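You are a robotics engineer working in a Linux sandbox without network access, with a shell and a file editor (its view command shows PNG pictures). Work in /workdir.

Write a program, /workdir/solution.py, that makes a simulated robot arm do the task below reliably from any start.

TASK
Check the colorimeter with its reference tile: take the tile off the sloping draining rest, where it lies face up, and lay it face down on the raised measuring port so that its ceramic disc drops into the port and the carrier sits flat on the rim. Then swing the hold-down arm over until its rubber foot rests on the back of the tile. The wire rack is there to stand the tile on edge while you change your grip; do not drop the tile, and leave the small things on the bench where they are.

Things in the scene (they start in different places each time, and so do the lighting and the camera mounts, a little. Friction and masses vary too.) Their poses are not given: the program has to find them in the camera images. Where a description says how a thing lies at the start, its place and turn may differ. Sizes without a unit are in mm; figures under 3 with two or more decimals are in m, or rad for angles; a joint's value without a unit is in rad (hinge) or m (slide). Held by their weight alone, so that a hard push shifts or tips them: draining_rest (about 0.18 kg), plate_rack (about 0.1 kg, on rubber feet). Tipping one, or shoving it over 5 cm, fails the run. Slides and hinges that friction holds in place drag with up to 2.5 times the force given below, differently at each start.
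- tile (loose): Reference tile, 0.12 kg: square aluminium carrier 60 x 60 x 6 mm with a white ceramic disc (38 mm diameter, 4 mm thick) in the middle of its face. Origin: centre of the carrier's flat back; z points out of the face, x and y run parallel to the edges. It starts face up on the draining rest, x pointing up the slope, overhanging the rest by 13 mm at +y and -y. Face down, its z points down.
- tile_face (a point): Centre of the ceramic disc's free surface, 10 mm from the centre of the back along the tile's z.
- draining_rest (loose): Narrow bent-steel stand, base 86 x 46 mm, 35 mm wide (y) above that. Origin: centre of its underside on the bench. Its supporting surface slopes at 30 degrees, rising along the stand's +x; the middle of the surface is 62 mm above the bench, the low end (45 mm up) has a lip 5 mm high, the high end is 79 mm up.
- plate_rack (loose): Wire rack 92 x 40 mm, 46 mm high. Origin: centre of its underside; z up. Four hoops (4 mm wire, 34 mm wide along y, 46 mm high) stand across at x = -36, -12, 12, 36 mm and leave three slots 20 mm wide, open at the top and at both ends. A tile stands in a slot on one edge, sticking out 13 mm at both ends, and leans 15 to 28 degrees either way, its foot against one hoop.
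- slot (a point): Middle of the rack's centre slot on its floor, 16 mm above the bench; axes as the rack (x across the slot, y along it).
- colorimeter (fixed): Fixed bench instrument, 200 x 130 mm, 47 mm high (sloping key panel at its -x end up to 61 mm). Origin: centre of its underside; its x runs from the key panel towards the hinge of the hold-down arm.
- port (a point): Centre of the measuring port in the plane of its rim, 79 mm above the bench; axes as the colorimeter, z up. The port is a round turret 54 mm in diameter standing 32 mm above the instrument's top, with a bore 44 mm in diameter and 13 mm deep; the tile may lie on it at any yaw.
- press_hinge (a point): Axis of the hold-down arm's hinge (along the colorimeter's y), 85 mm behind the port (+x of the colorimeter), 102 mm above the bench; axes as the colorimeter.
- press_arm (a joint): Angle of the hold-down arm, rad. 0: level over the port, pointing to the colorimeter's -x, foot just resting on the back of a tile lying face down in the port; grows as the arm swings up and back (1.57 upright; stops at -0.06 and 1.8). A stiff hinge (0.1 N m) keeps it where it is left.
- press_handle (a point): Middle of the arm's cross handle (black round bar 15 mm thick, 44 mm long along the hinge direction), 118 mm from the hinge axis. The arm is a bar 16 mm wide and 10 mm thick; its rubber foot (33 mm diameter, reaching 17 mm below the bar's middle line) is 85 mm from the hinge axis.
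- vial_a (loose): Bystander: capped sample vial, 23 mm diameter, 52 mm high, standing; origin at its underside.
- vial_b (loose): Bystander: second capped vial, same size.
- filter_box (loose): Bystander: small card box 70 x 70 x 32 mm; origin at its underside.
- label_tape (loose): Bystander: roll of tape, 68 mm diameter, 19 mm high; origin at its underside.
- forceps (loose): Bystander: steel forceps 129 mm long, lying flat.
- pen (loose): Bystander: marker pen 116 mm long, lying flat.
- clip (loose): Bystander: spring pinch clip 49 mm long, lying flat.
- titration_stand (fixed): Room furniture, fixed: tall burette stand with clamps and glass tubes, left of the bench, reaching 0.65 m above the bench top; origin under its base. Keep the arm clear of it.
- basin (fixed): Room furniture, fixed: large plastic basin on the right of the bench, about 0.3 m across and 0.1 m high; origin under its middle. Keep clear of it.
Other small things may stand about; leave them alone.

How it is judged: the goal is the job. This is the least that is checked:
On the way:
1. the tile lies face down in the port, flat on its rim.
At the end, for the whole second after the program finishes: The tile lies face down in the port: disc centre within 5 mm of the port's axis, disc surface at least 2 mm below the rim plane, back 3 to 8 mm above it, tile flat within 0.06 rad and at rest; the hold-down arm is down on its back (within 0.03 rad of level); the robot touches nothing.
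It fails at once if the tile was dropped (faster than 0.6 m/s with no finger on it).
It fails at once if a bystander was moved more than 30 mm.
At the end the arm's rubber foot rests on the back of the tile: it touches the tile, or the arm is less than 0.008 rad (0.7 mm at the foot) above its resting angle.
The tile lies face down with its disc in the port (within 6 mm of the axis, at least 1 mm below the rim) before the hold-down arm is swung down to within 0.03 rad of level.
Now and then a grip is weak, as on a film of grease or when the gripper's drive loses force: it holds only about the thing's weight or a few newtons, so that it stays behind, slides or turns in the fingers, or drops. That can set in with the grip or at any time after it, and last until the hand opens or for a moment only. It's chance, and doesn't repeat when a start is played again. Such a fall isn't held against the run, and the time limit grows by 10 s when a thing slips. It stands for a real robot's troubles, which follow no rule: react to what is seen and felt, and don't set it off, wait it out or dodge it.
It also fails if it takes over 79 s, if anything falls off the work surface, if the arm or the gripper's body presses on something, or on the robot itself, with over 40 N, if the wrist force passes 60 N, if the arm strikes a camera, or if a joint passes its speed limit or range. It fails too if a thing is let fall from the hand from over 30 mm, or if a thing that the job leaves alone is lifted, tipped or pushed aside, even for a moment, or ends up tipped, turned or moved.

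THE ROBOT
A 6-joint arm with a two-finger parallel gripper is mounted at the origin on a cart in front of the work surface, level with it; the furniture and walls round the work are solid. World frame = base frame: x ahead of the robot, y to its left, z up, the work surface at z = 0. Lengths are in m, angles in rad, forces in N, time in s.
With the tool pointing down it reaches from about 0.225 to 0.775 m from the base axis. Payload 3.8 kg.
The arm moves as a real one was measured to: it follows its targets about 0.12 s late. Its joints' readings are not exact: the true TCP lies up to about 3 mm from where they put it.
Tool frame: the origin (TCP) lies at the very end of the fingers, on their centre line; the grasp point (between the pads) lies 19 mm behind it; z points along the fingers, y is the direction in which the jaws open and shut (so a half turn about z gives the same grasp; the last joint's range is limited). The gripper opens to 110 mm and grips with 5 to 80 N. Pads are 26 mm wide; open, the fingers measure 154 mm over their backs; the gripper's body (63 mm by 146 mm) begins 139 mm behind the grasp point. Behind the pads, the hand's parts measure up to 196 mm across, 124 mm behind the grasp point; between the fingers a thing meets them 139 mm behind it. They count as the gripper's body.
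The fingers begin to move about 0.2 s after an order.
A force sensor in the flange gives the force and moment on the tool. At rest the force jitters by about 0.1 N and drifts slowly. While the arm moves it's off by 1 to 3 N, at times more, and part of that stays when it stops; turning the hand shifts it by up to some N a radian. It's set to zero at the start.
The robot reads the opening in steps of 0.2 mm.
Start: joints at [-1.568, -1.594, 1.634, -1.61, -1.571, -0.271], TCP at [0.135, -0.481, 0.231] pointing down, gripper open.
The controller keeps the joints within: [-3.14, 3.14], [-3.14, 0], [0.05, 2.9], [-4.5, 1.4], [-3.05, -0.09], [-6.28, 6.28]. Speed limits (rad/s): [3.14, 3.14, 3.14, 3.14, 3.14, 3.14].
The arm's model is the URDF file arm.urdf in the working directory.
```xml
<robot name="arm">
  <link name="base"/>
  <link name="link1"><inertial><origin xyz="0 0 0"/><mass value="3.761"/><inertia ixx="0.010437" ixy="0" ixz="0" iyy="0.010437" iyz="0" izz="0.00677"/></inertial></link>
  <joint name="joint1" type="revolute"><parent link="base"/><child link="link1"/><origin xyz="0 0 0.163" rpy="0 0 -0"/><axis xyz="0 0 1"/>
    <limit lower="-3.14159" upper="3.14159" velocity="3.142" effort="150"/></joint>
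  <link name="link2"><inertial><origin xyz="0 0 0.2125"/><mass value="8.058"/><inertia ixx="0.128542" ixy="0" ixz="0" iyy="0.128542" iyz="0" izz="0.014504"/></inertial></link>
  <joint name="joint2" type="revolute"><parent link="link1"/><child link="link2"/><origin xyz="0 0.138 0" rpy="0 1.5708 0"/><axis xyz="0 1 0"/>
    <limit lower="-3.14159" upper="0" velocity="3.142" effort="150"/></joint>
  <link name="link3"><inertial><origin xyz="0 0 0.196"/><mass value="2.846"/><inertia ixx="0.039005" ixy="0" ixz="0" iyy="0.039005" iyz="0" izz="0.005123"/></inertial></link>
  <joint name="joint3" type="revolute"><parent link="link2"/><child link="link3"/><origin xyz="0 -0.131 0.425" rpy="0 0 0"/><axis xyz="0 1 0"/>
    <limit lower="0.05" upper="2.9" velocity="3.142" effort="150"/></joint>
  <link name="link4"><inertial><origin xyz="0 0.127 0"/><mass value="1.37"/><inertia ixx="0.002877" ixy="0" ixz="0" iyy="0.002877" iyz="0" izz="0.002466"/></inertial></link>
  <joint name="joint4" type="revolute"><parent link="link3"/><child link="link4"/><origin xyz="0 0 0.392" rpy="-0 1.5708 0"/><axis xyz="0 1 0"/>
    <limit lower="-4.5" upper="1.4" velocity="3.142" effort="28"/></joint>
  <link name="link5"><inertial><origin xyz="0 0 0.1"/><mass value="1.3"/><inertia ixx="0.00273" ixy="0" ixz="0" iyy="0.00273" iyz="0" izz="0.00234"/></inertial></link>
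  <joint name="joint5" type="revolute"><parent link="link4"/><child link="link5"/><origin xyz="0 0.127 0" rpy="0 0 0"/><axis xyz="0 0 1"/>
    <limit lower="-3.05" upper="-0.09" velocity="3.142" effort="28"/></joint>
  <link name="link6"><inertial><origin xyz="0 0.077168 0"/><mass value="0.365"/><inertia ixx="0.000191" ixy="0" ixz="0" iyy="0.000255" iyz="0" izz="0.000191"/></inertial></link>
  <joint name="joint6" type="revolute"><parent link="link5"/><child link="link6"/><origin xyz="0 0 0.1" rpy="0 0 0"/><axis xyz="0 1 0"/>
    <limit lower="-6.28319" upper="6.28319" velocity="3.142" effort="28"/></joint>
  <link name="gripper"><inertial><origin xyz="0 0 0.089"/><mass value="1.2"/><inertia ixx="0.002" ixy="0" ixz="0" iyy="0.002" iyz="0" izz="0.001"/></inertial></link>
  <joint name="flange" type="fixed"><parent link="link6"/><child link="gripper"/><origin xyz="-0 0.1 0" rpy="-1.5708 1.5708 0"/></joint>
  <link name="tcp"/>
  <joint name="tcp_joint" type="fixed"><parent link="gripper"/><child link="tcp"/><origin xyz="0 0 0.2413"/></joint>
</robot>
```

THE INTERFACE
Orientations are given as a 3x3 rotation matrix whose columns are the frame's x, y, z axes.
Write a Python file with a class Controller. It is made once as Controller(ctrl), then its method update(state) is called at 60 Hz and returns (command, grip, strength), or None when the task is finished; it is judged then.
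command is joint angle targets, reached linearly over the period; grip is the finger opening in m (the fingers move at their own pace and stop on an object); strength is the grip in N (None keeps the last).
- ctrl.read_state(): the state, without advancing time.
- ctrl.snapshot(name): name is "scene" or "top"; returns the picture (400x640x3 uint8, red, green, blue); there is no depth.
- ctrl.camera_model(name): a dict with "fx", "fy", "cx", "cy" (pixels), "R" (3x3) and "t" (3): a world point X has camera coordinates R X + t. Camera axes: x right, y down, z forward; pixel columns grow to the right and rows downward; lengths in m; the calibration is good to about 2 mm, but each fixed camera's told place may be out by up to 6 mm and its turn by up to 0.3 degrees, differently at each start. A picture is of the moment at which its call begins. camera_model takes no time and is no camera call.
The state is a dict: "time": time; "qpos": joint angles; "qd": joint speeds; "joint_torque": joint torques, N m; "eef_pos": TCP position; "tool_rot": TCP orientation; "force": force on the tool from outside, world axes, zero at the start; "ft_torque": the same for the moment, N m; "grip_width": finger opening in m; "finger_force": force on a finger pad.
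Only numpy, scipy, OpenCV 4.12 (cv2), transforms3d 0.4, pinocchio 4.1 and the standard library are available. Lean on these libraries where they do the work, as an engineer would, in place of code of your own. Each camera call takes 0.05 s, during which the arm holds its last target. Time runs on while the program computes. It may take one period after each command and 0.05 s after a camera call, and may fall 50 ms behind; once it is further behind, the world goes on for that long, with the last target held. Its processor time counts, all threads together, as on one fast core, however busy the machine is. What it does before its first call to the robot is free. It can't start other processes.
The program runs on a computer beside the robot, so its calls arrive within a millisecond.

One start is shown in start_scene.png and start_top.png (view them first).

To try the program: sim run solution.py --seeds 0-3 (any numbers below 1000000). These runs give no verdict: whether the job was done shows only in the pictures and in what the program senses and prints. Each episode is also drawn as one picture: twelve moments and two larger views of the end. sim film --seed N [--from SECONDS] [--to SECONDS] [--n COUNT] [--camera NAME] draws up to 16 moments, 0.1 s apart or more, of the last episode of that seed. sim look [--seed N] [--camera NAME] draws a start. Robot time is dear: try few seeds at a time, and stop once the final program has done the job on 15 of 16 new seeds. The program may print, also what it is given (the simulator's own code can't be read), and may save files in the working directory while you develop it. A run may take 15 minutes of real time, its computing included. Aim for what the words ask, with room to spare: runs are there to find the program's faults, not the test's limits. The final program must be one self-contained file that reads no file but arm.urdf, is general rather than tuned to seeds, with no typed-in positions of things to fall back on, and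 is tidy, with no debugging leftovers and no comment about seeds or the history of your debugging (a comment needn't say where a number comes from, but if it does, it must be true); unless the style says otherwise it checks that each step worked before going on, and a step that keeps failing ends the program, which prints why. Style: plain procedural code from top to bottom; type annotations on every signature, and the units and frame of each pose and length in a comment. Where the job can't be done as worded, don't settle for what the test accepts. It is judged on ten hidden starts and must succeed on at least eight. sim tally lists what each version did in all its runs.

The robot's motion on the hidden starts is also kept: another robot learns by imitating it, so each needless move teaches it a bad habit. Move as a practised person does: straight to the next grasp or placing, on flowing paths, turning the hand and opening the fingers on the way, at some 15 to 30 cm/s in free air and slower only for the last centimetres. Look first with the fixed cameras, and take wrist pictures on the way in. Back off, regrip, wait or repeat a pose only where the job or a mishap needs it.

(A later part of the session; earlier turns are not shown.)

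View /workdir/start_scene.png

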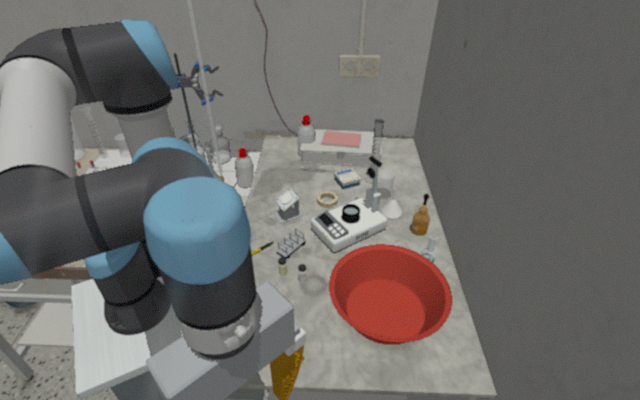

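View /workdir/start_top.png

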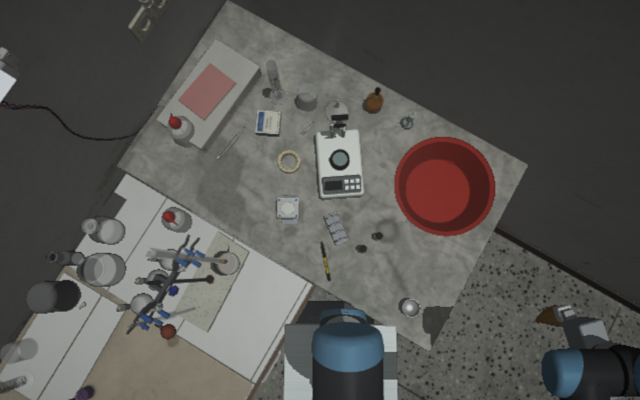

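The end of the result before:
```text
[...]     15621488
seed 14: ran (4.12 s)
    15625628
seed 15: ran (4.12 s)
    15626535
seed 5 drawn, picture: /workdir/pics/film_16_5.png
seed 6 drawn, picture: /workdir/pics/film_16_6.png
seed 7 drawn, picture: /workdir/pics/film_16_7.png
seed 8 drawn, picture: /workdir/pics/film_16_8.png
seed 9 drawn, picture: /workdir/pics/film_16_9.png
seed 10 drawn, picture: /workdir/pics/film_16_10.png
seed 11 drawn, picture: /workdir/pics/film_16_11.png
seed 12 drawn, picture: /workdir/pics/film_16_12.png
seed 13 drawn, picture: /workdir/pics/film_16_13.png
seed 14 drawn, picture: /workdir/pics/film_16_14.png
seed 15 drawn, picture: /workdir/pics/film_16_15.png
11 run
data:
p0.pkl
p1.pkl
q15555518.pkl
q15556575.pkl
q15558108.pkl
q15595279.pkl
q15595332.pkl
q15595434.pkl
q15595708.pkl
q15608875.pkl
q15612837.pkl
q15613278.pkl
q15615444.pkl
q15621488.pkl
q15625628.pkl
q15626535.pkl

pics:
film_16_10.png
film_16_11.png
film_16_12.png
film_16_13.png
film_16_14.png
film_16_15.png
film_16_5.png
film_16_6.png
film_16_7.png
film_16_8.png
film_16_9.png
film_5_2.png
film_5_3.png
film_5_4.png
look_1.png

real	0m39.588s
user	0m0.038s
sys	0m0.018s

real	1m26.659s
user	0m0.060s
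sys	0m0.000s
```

```bash
cd /workdir; cat > ds.py <<'E'
import pickle,glob,cv2,numpy as np
ids={0:'p1',1:'p0',2:'q15555518',3:'q15556575',4:'q15558108',5:'q15595332',6:'q15595279',7:'q15595708',8:'q15595434',9:'q15608875',10:'q15612837',11:'q15613278',12:'q15615444',13:'q15621488',14:'q15625628',15:'q15626535'}
DS={k:pickle.load(open(f'data/{v}.pkl','rb')) for k,v in ids.items()}
def grid(ims,n,f='v.png'):
    while len(ims)%n: ims.append(np.zeros_like(ims[0]))
    cv2.imwrite(f,np.vstack([np.hstack(ims[i:i+n]) for i in range(0,len(ims),n)])[...,::-1])
def proj(c,X):
    P=np.asarray(X)@c['R'].T+c['t']; return np.stack([c['fx']*P[...,0]/P[...,2]+c['cx'],c['fy']*P[...,1]/P[...,2]+c['cy']],-1)
def crop(im,uv,r,z,it=cv2.INTER_CUBIC):
    return cv2.resize(cv2.getRectSubPix(im,(2*r,2*r),(int(uv[0])+.5,int(uv[1])+.5)),None,fx=z,fy=z,interpolation=it)
E
python - <<'E'
from ds import *
grid([cv2.resize(d['top'][80:300,190:430],None,fx=2,fy=2,interpolation=cv2.INTER_CUBIC) for d in DS.values()],4,'v.png')
grid([cv2.resize(d['scene'][110:310,200:440],None,fx=2,fy=2,interpolation=cv2.INTER_CUBIC) for d in DS.values()],4,'v2.png')
d=DS[2]
ims=[]
for n in('top','scene'):
    ims+=[crop(m[n],proj(m[n+'_cam'],m[n+'_st']['eef_pos']-.05*m[n+'_st']['tool_rot'][:,2]),64,5) for m in d['more']]
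grid(ims,3,'v3.png')
E
```

View /workdir/v.png

View /workdir/v2.png

View /workdir/v3.png

View /workdir/pics/film_5_2.png

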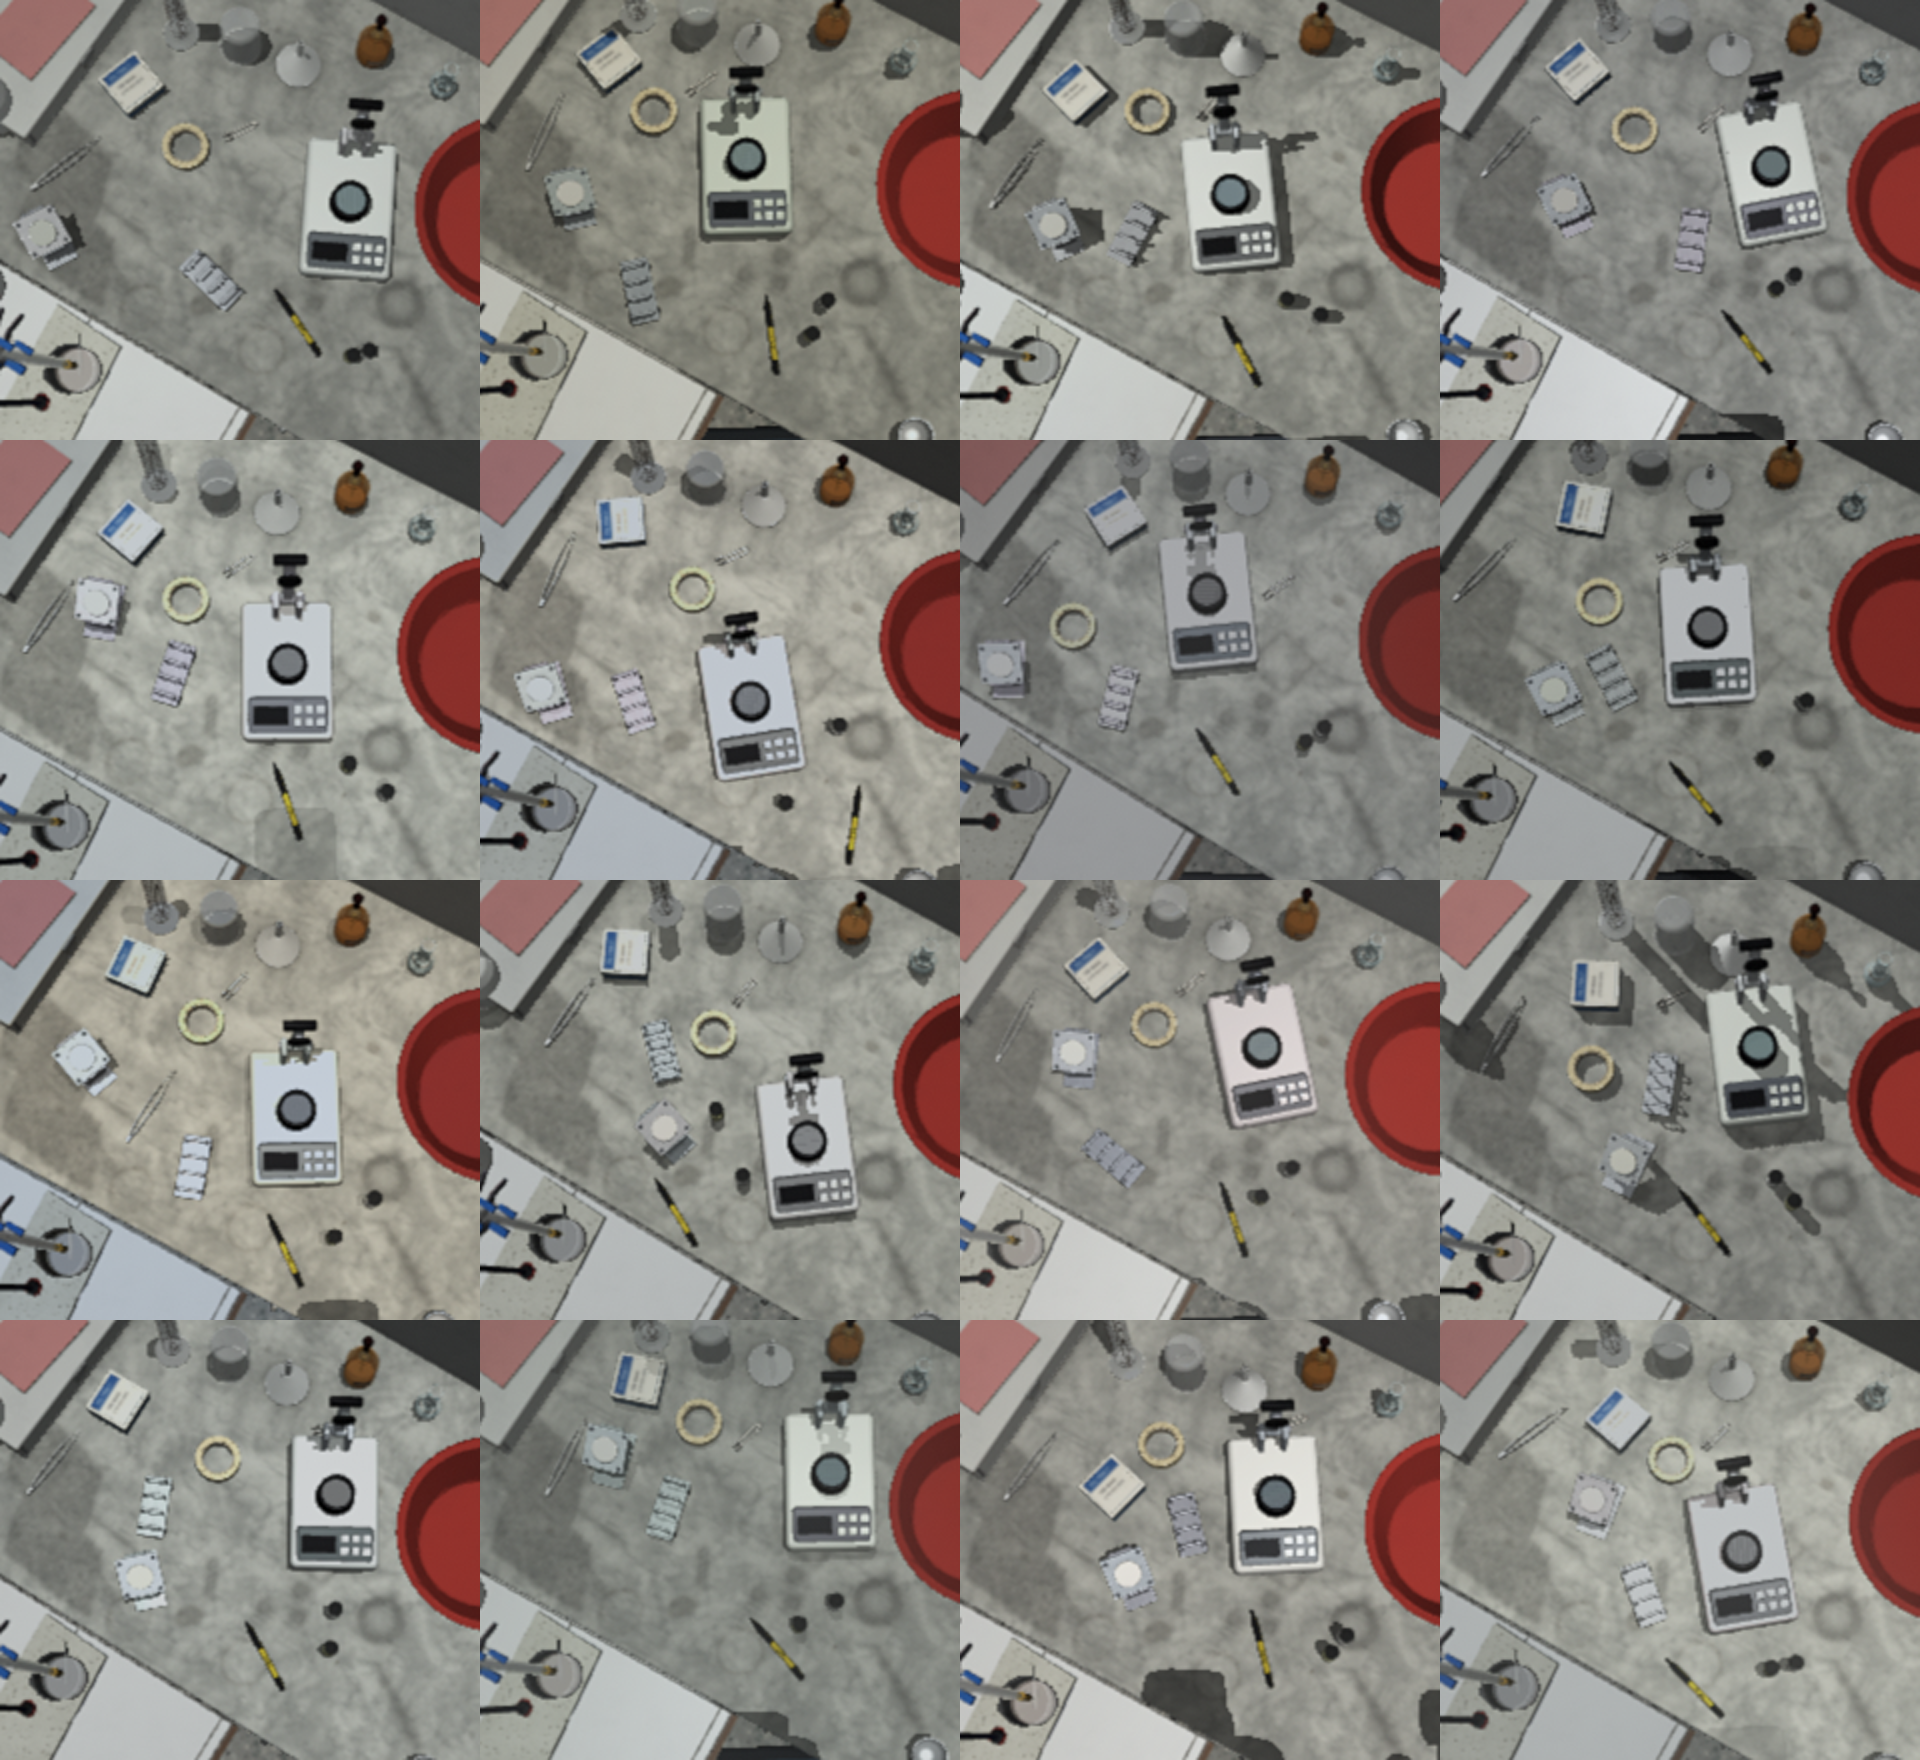

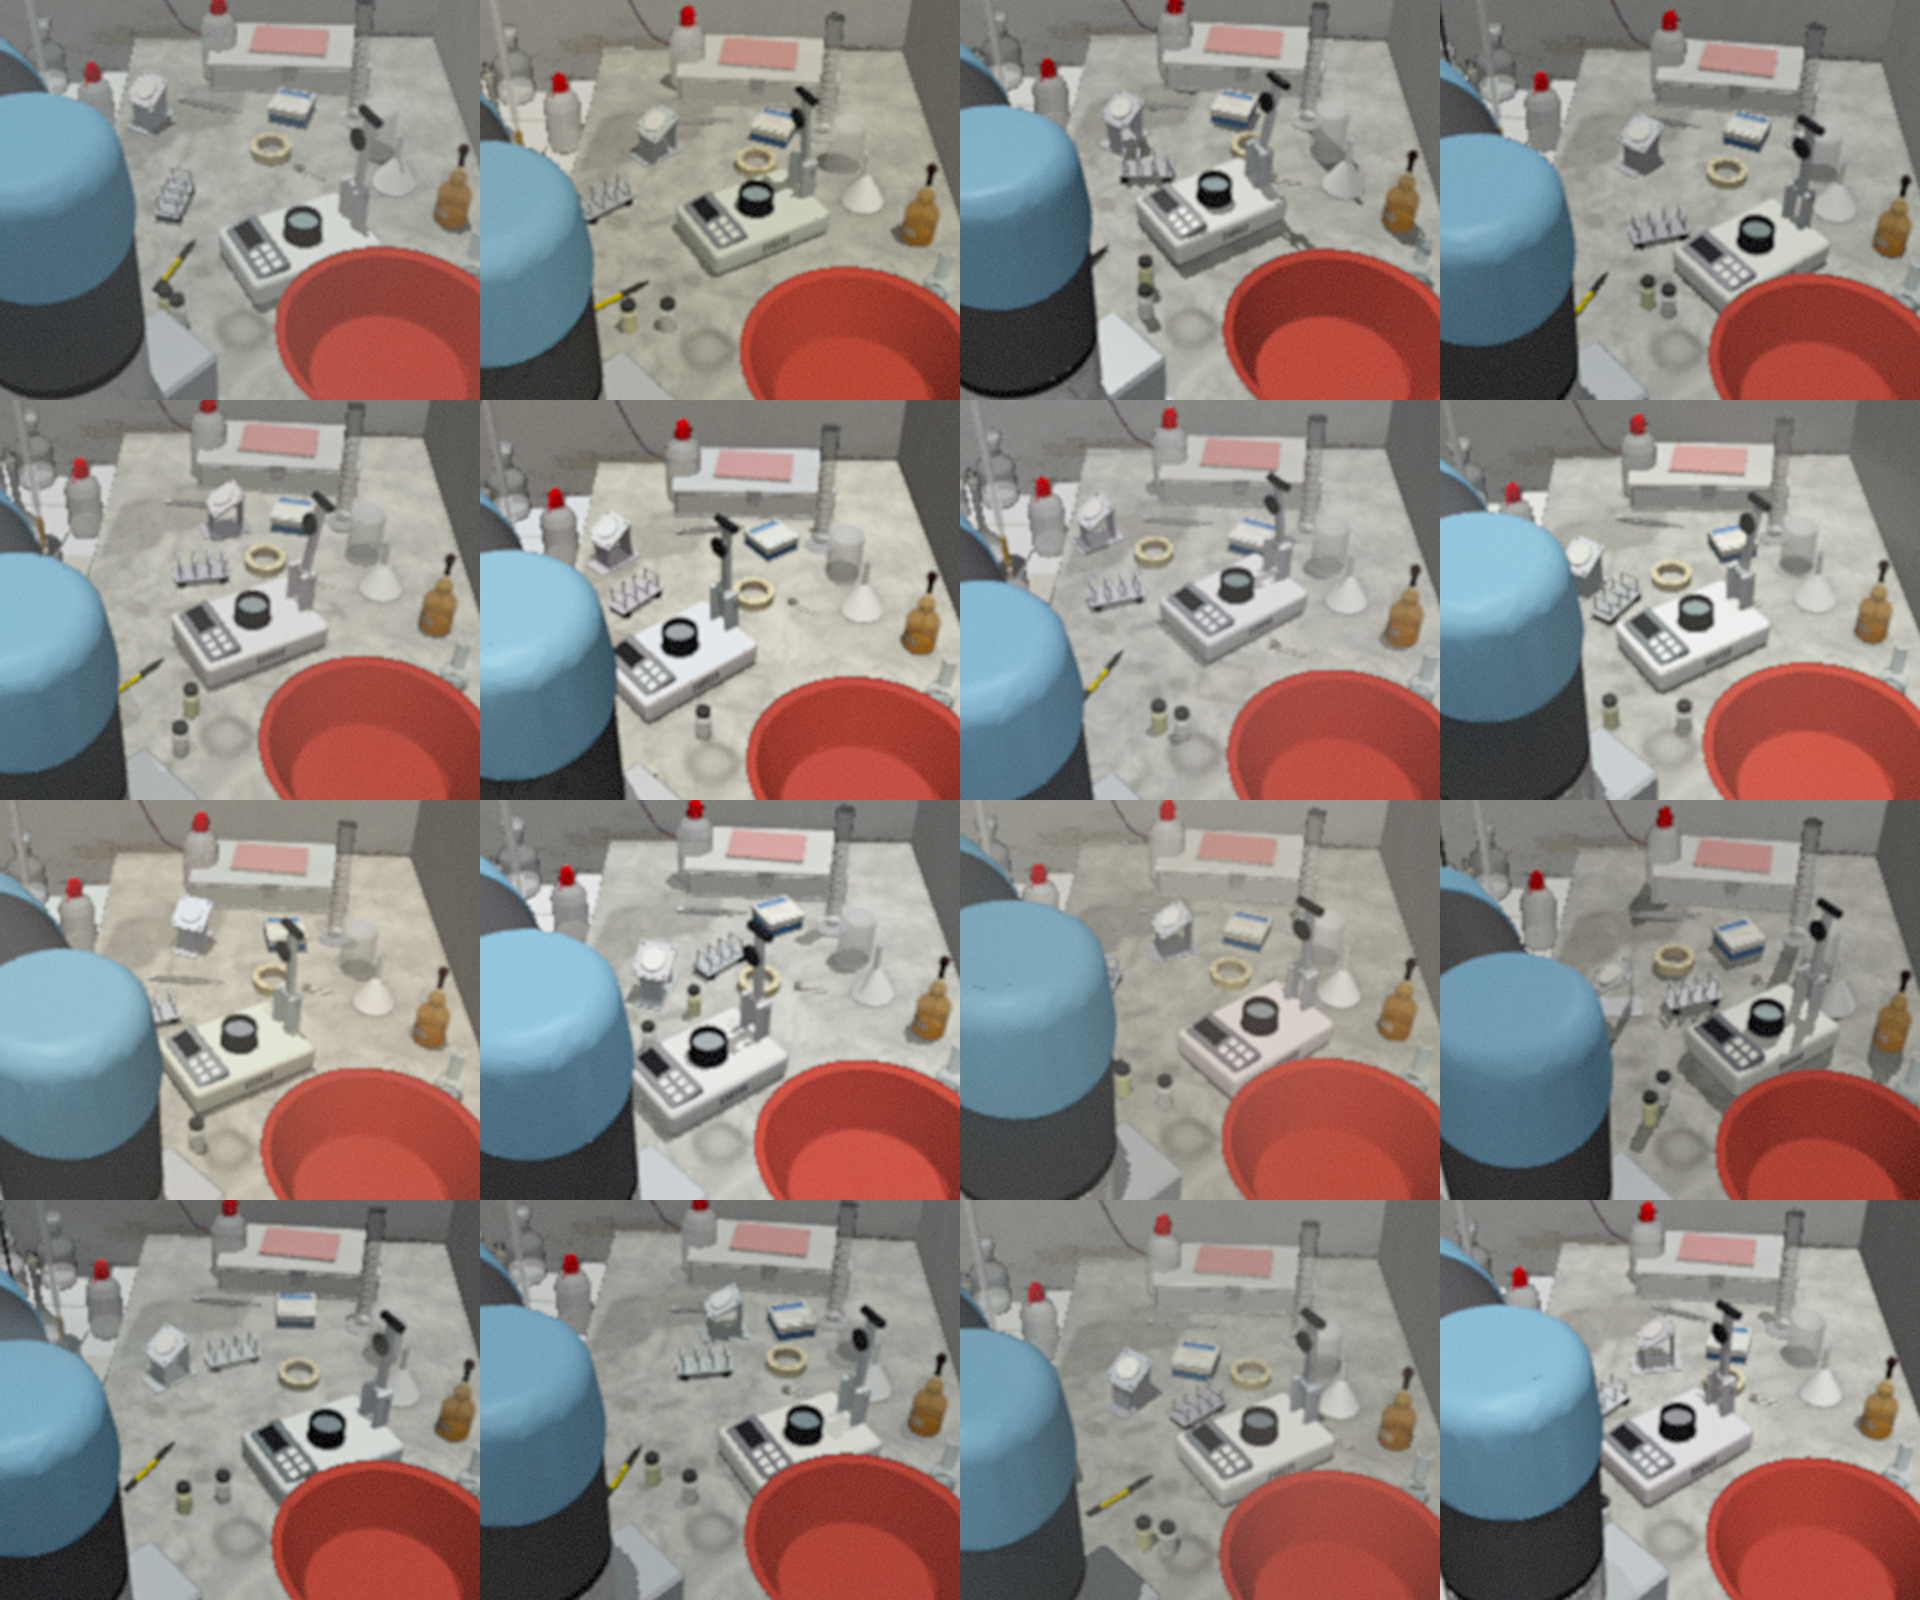

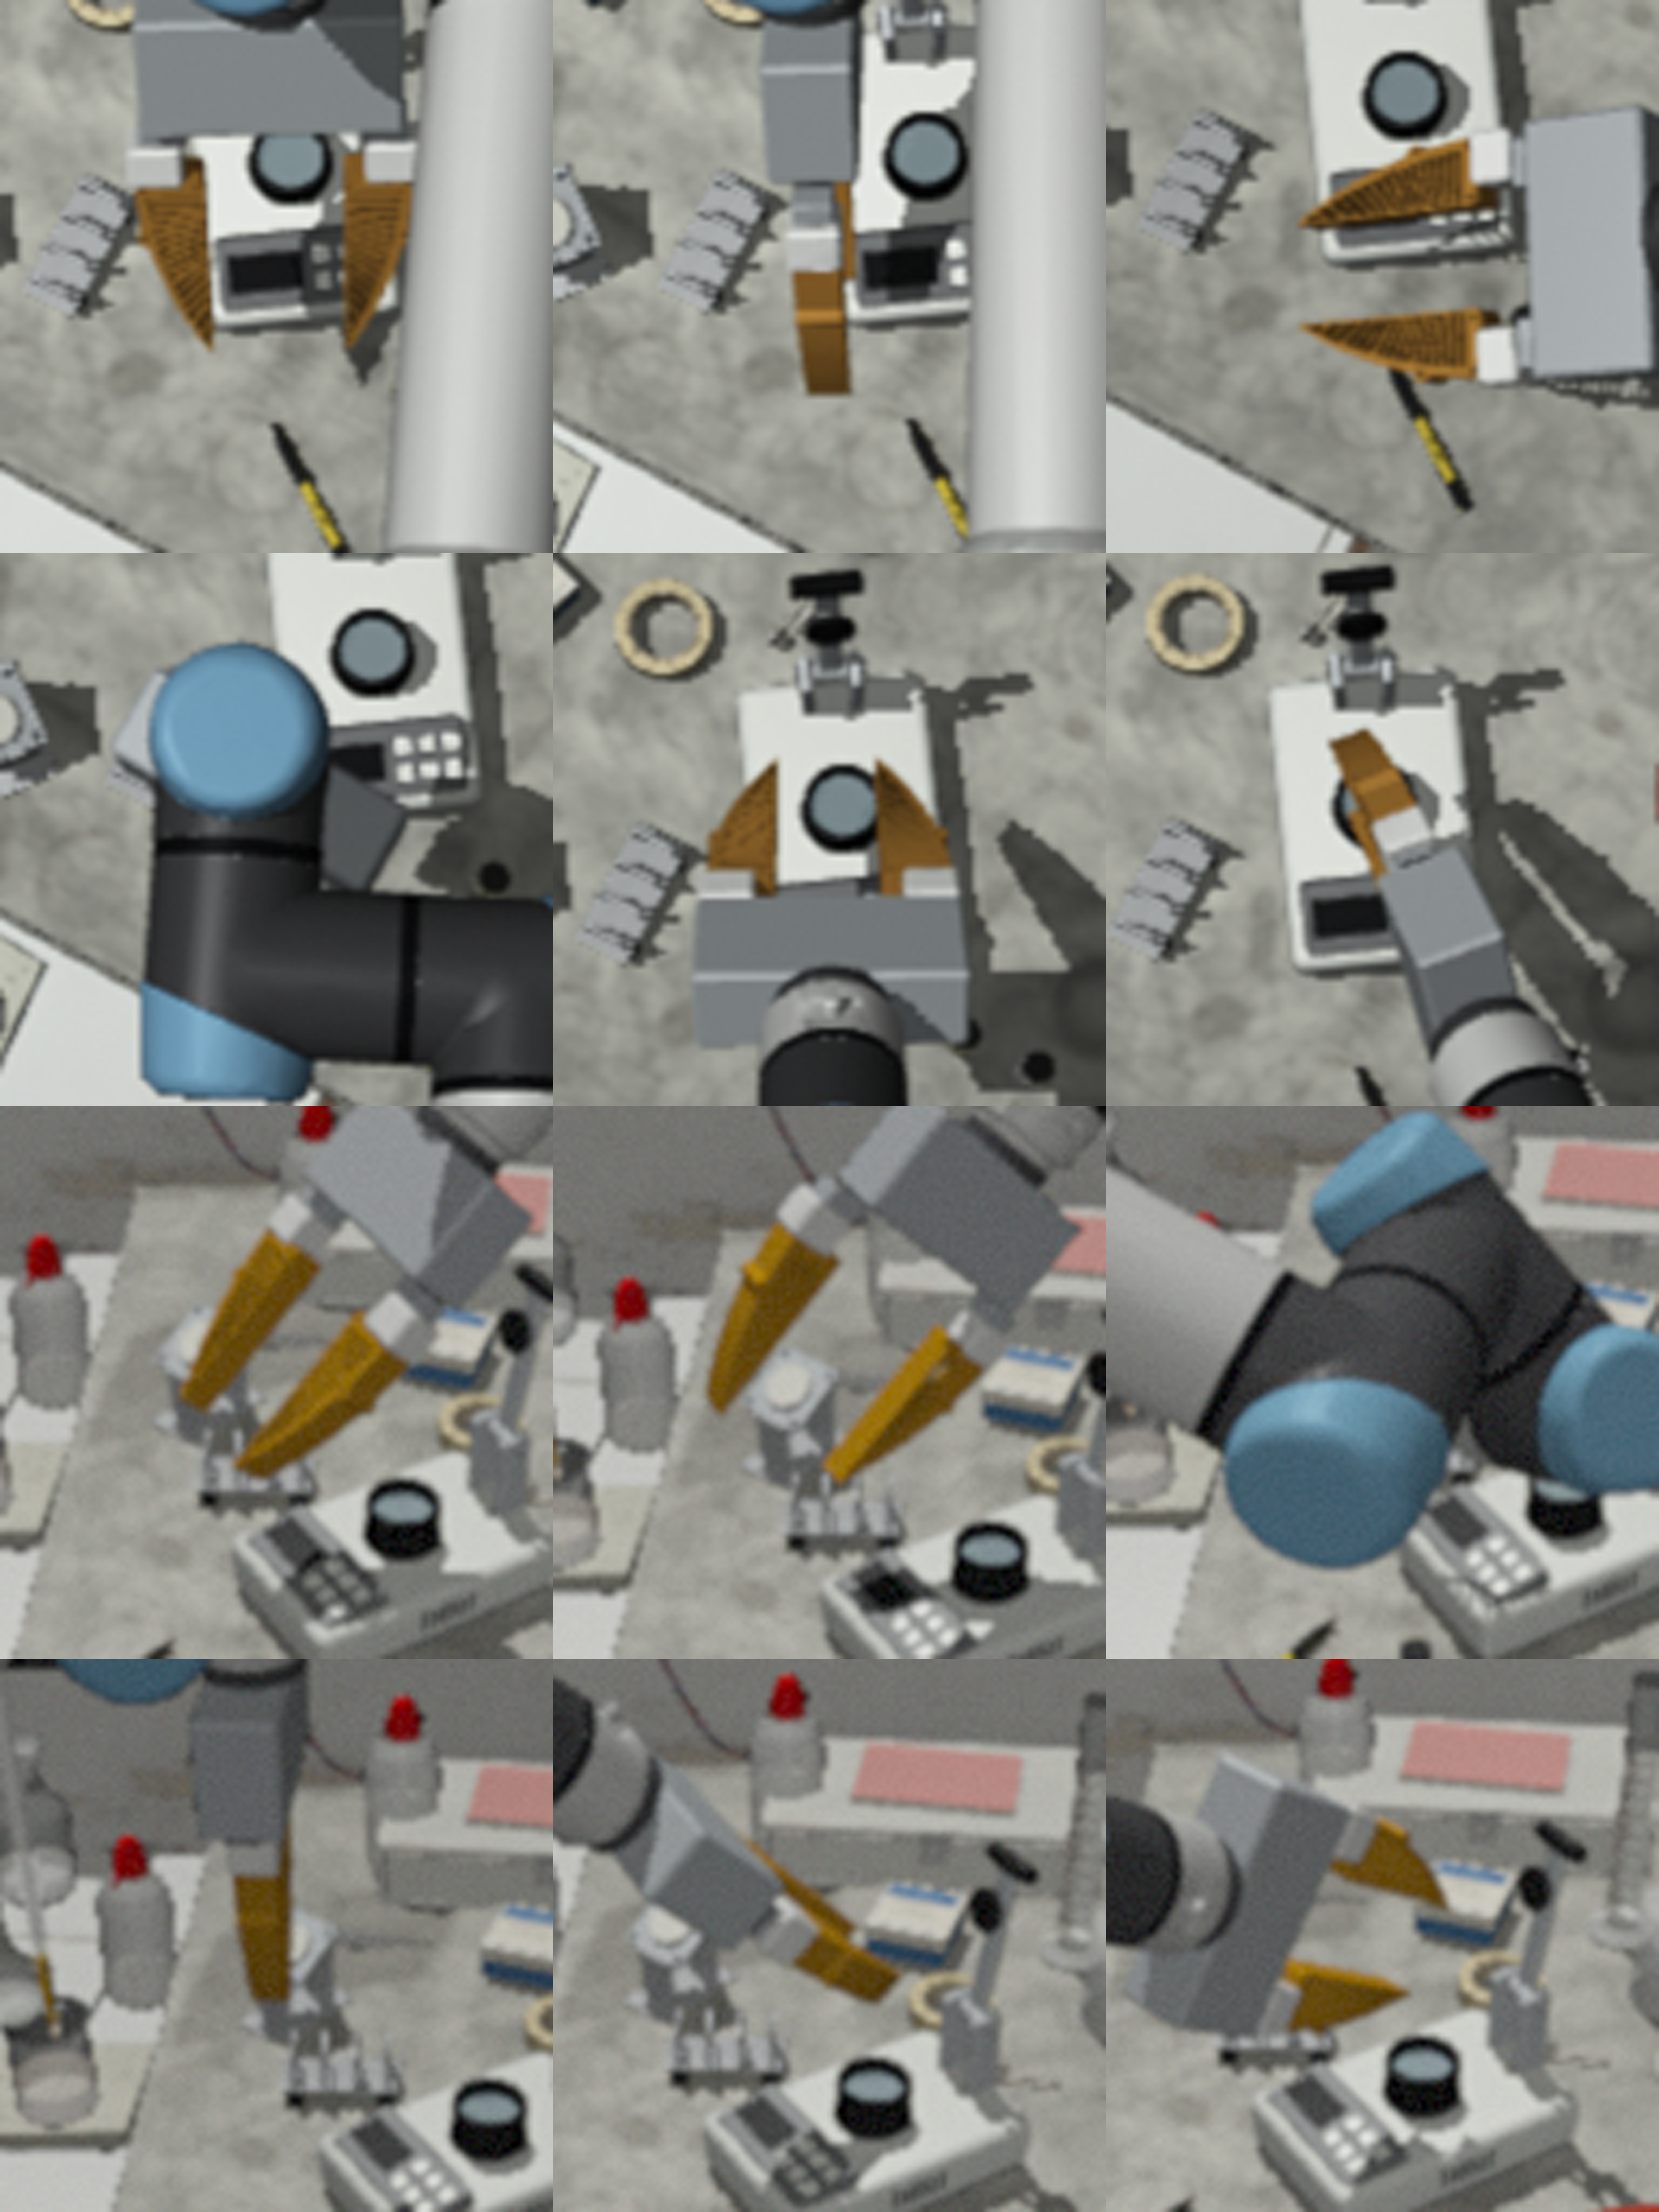

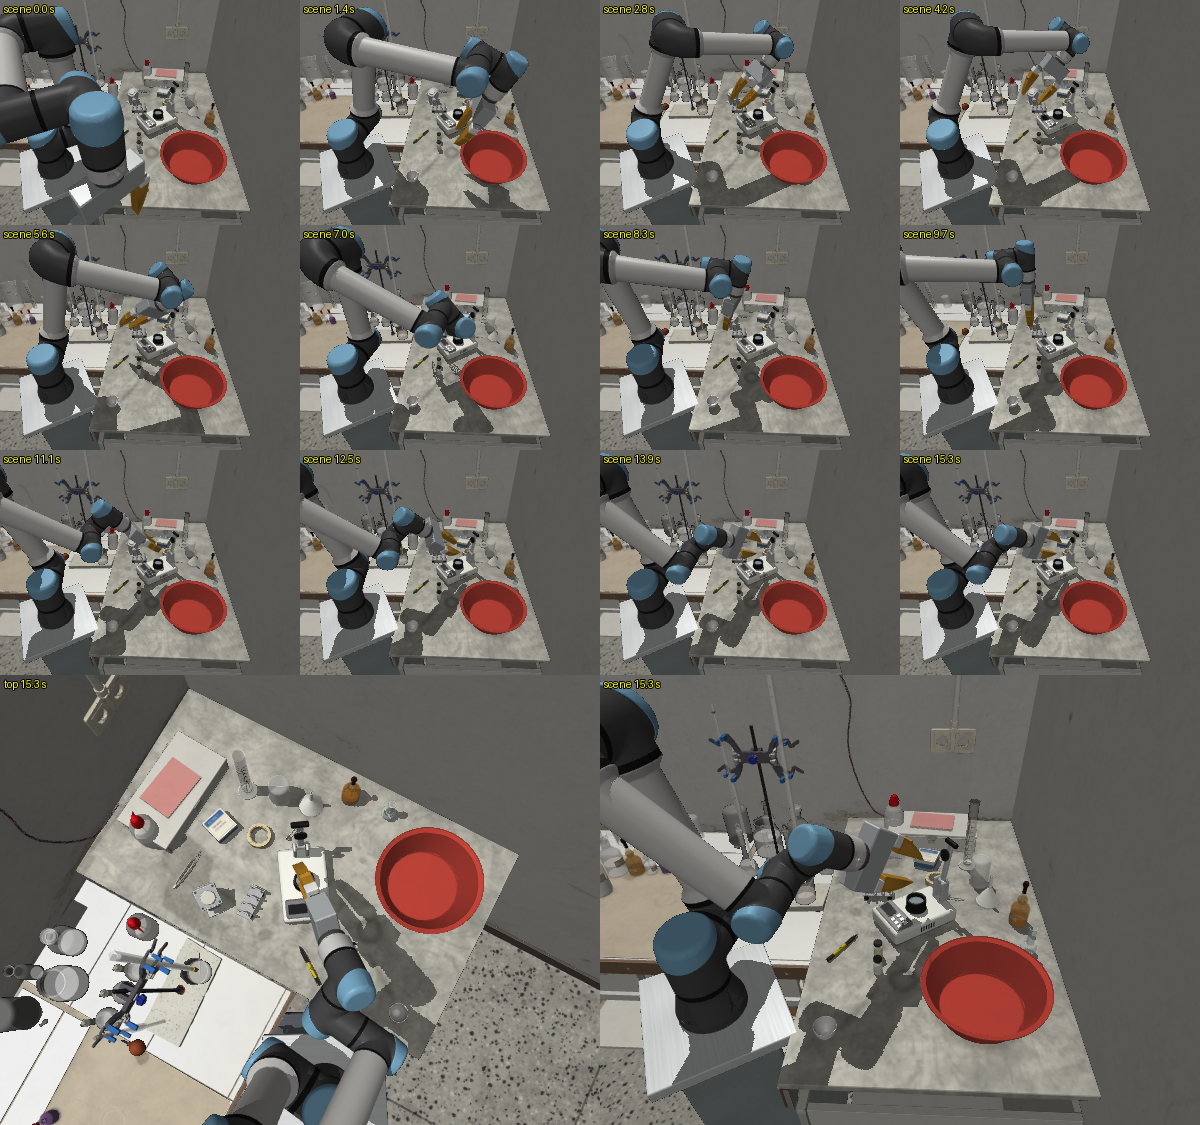

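```bash
cd /workdir; cat >> ds.py <<'E'
# rough hand-read pixel positions in the contact sheet (development only)
_t=[(44,234),(570,193),(1052,224),(1565,200),(97,603),(541,688),(1000,665),(1553,688),(83,1055),(664,1127),(1073,1052),(1623,1161),(139,1577),(605,1448),(1128,1574),(1593,1499)]
_r=[(210,280),(640,291),(1134,233),(1692,241),(173,673),(633,701),(1118,698),(1611,678),(193,1167),(662,1052),(1113,1159),(1660,1086),(154,1507),(668,1509),(1186,1524),(1643,1594)]
_p=[(350,201),(746,158),(1230,194),(1770,166),(287,664),(751,701),(1207,593),(1707,627),(296,1110),(806,1141),(1261,1047),(1758,1046),(335,1493),(831,1473),(1275,1495),(1742,1551)]
def back(c,uv,z):
    d=c['R'].T@np.array([(uv[0]-c['cx'])/c['fx'],(uv[1]-c['cy'])/c['fy'],1]); o=-c['R'].T@c['t']; return o+d*(z-o[2])/d[2]
def _w(L,z): return [back(DS[k]['top_cam'],((u%480)/2+190,(v%440)/2+80),z) for k,(u,v) in enumerate(L)]
TILE=_w(_t,.07);RACK=_w(_r,.02);PORT=_w(_p,.079)
E
python - <<'E'
from ds import *
for k in range(16): print(k,TILE[k].round(3),RACK[k].round(3),PORT[k].round(3))
ims=[]
for k in (2,3,5,10,11,13):
  d=DS[k]
  for P in (TILE[k],RACK[k],PORT[k]):
    for n in('top','scene'):
      im=crop(d[n],proj(d[n+'_cam'],P),22,7); 
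      ims.append(cv2.normalize(im,None,0,255,cv2.NORM_MINMAX))
grid(ims,6)
d=DS[3];print(d['top'][225:237,245:262,1]); m=d['more'][0]
print('noise',[np.std(d[n][20:60,450:500].astype(float)-m[n][20:60,450:500])/1.414 for n in('top','scene')])
for k,(u,v) in dict(stand=(170,285),bottle=(181,127),bottle2=(177,219),cyl=(275,92),basin=(440,187),beaker=(307,100),funnel=(337,110),amber=(373,102),boxc=(203,150),boxd=(260,70),burette=(227,263)).items(): print(k,back(DS[3]['top_cam'],(u,v),0).round(2))
E
sim look --seed 3 --camera top; sim look --seed 3 --camera xx
```

View /workdir/v.png

```text
0 [0.51  0.369 0.07 ] [0.452 0.138 0.02 ] [ 0.557 -0.059  0.079]
1 [0.539 0.286 0.07 ] [0.404 0.194 0.02 ] [0.582 0.039 0.079]
2 [0.517 0.294 0.07 ] [0.508 0.182 0.02 ] [0.551 0.039 0.079]
3 [0.543 0.246 0.07 ] [0.489 0.066 0.02 ] [ 0.587 -0.047  0.079]
4 [0.623 0.271 0.07 ] [0.528 0.17  0.02 ] [0.525 0.007 0.079]
5 [0.487 0.334 0.07 ] [0.473 0.209 0.02 ] [0.461 0.036 0.079]
6 [0.493 0.358 0.07 ] [0.456 0.194 0.02 ] [0.603 0.066 0.079]
7 [0.471 0.234 0.07 ] [0.491 0.157 0.02 ] [0.552 0.02  0.079]
8 [0.597 0.294 0.07 ] [0.437 0.142 0.02 ] [ 0.507 -0.008  0.079]
9 [0.483 0.178 0.07 ] [0.605 0.188 0.02 ] [ 0.464 -0.023  0.079]
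10 [0.591 0.242 0.07 ] [0.44  0.191 0.02 ] [ 0.589 -0.028  0.079]
11 [0.443 0.162 0.07 ] [0.561 0.115 0.02 ] [ 0.607 -0.024  0.079]
12 [0.462 0.219 0.07 ] [0.575 0.208 0.02 ] [ 0.589 -0.058  0.079]
13 [0.642 0.251 0.07 ] [0.561 0.167 0.02 ] [ 0.596 -0.068  0.079]
14 [0.487 0.189 0.07 ] [0.567 0.109 0.02 ] [ 0.593 -0.019  0.079]
15 [0.577 0.213 0.07 ] [0.448 0.145 0.02 ] [0.5   0.004 0.079]
[[129 129 127 126 121 118 119 123 125 125 126 124 128 134 136 135 136]
 [129 130 132 129 121 117 118 123 124 125 125 121 123 128 133 136 136]
 [130 131 131 128 123 117 119 124 126 124 124 122 124 125 129 132 133]
 [132 132 130 125 120 118 123 127 126 124 124 124 125 126 127 127 127]
 [135 137 134 124 116 116 123 127 124 122 124 124 124 125 124 125 124]
 [136 139 136 126 116 114 119 124 124 120 120 121 123 124 122 122 124]
 [137 139 136 127 119 118 120 125 128 124 118 118 119 121 119 120 122]
 [138 139 136 129 122 119 123 126 130 128 123 119 117 116 117 119 120]
 [139 139 137 131 124 123 123 125 127 127 125 122 120 118 118 118 120]
 [140 140 139 135 127 124 126 127 127 126 125 123 123 121 119 120 120]
 [141 142 140 135 128 125 126 128 128 125 123 123 123 122 121 119 120]
 [143 142 140 135 129 126 123 123 123 122 121 121 122 122 120 119 118]]
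noise [np.float64(0.5318820794801661), np.float64(2.0984681423283664)]
stand [0.25 0.49 0.  ]
bottle [0.72 0.48 0.  ]
bottle2 [0.44 0.48 0.  ]
cyl [0.83 0.19 0.  ]
basin [ 0.53 -0.3   0.  ]
beaker [0.8  0.09 0.  ]
funnel [ 0.77 -0.    0.  ]
amber [ 0.79 -0.11  0.  ]
boxc [0.65 0.41 0.  ]
boxd [0.9  0.24 0.  ]
burette [0.31 0.33 0.  ]
picture: /workdir/pics/look_2.png
refused: cameras: scene, top
```

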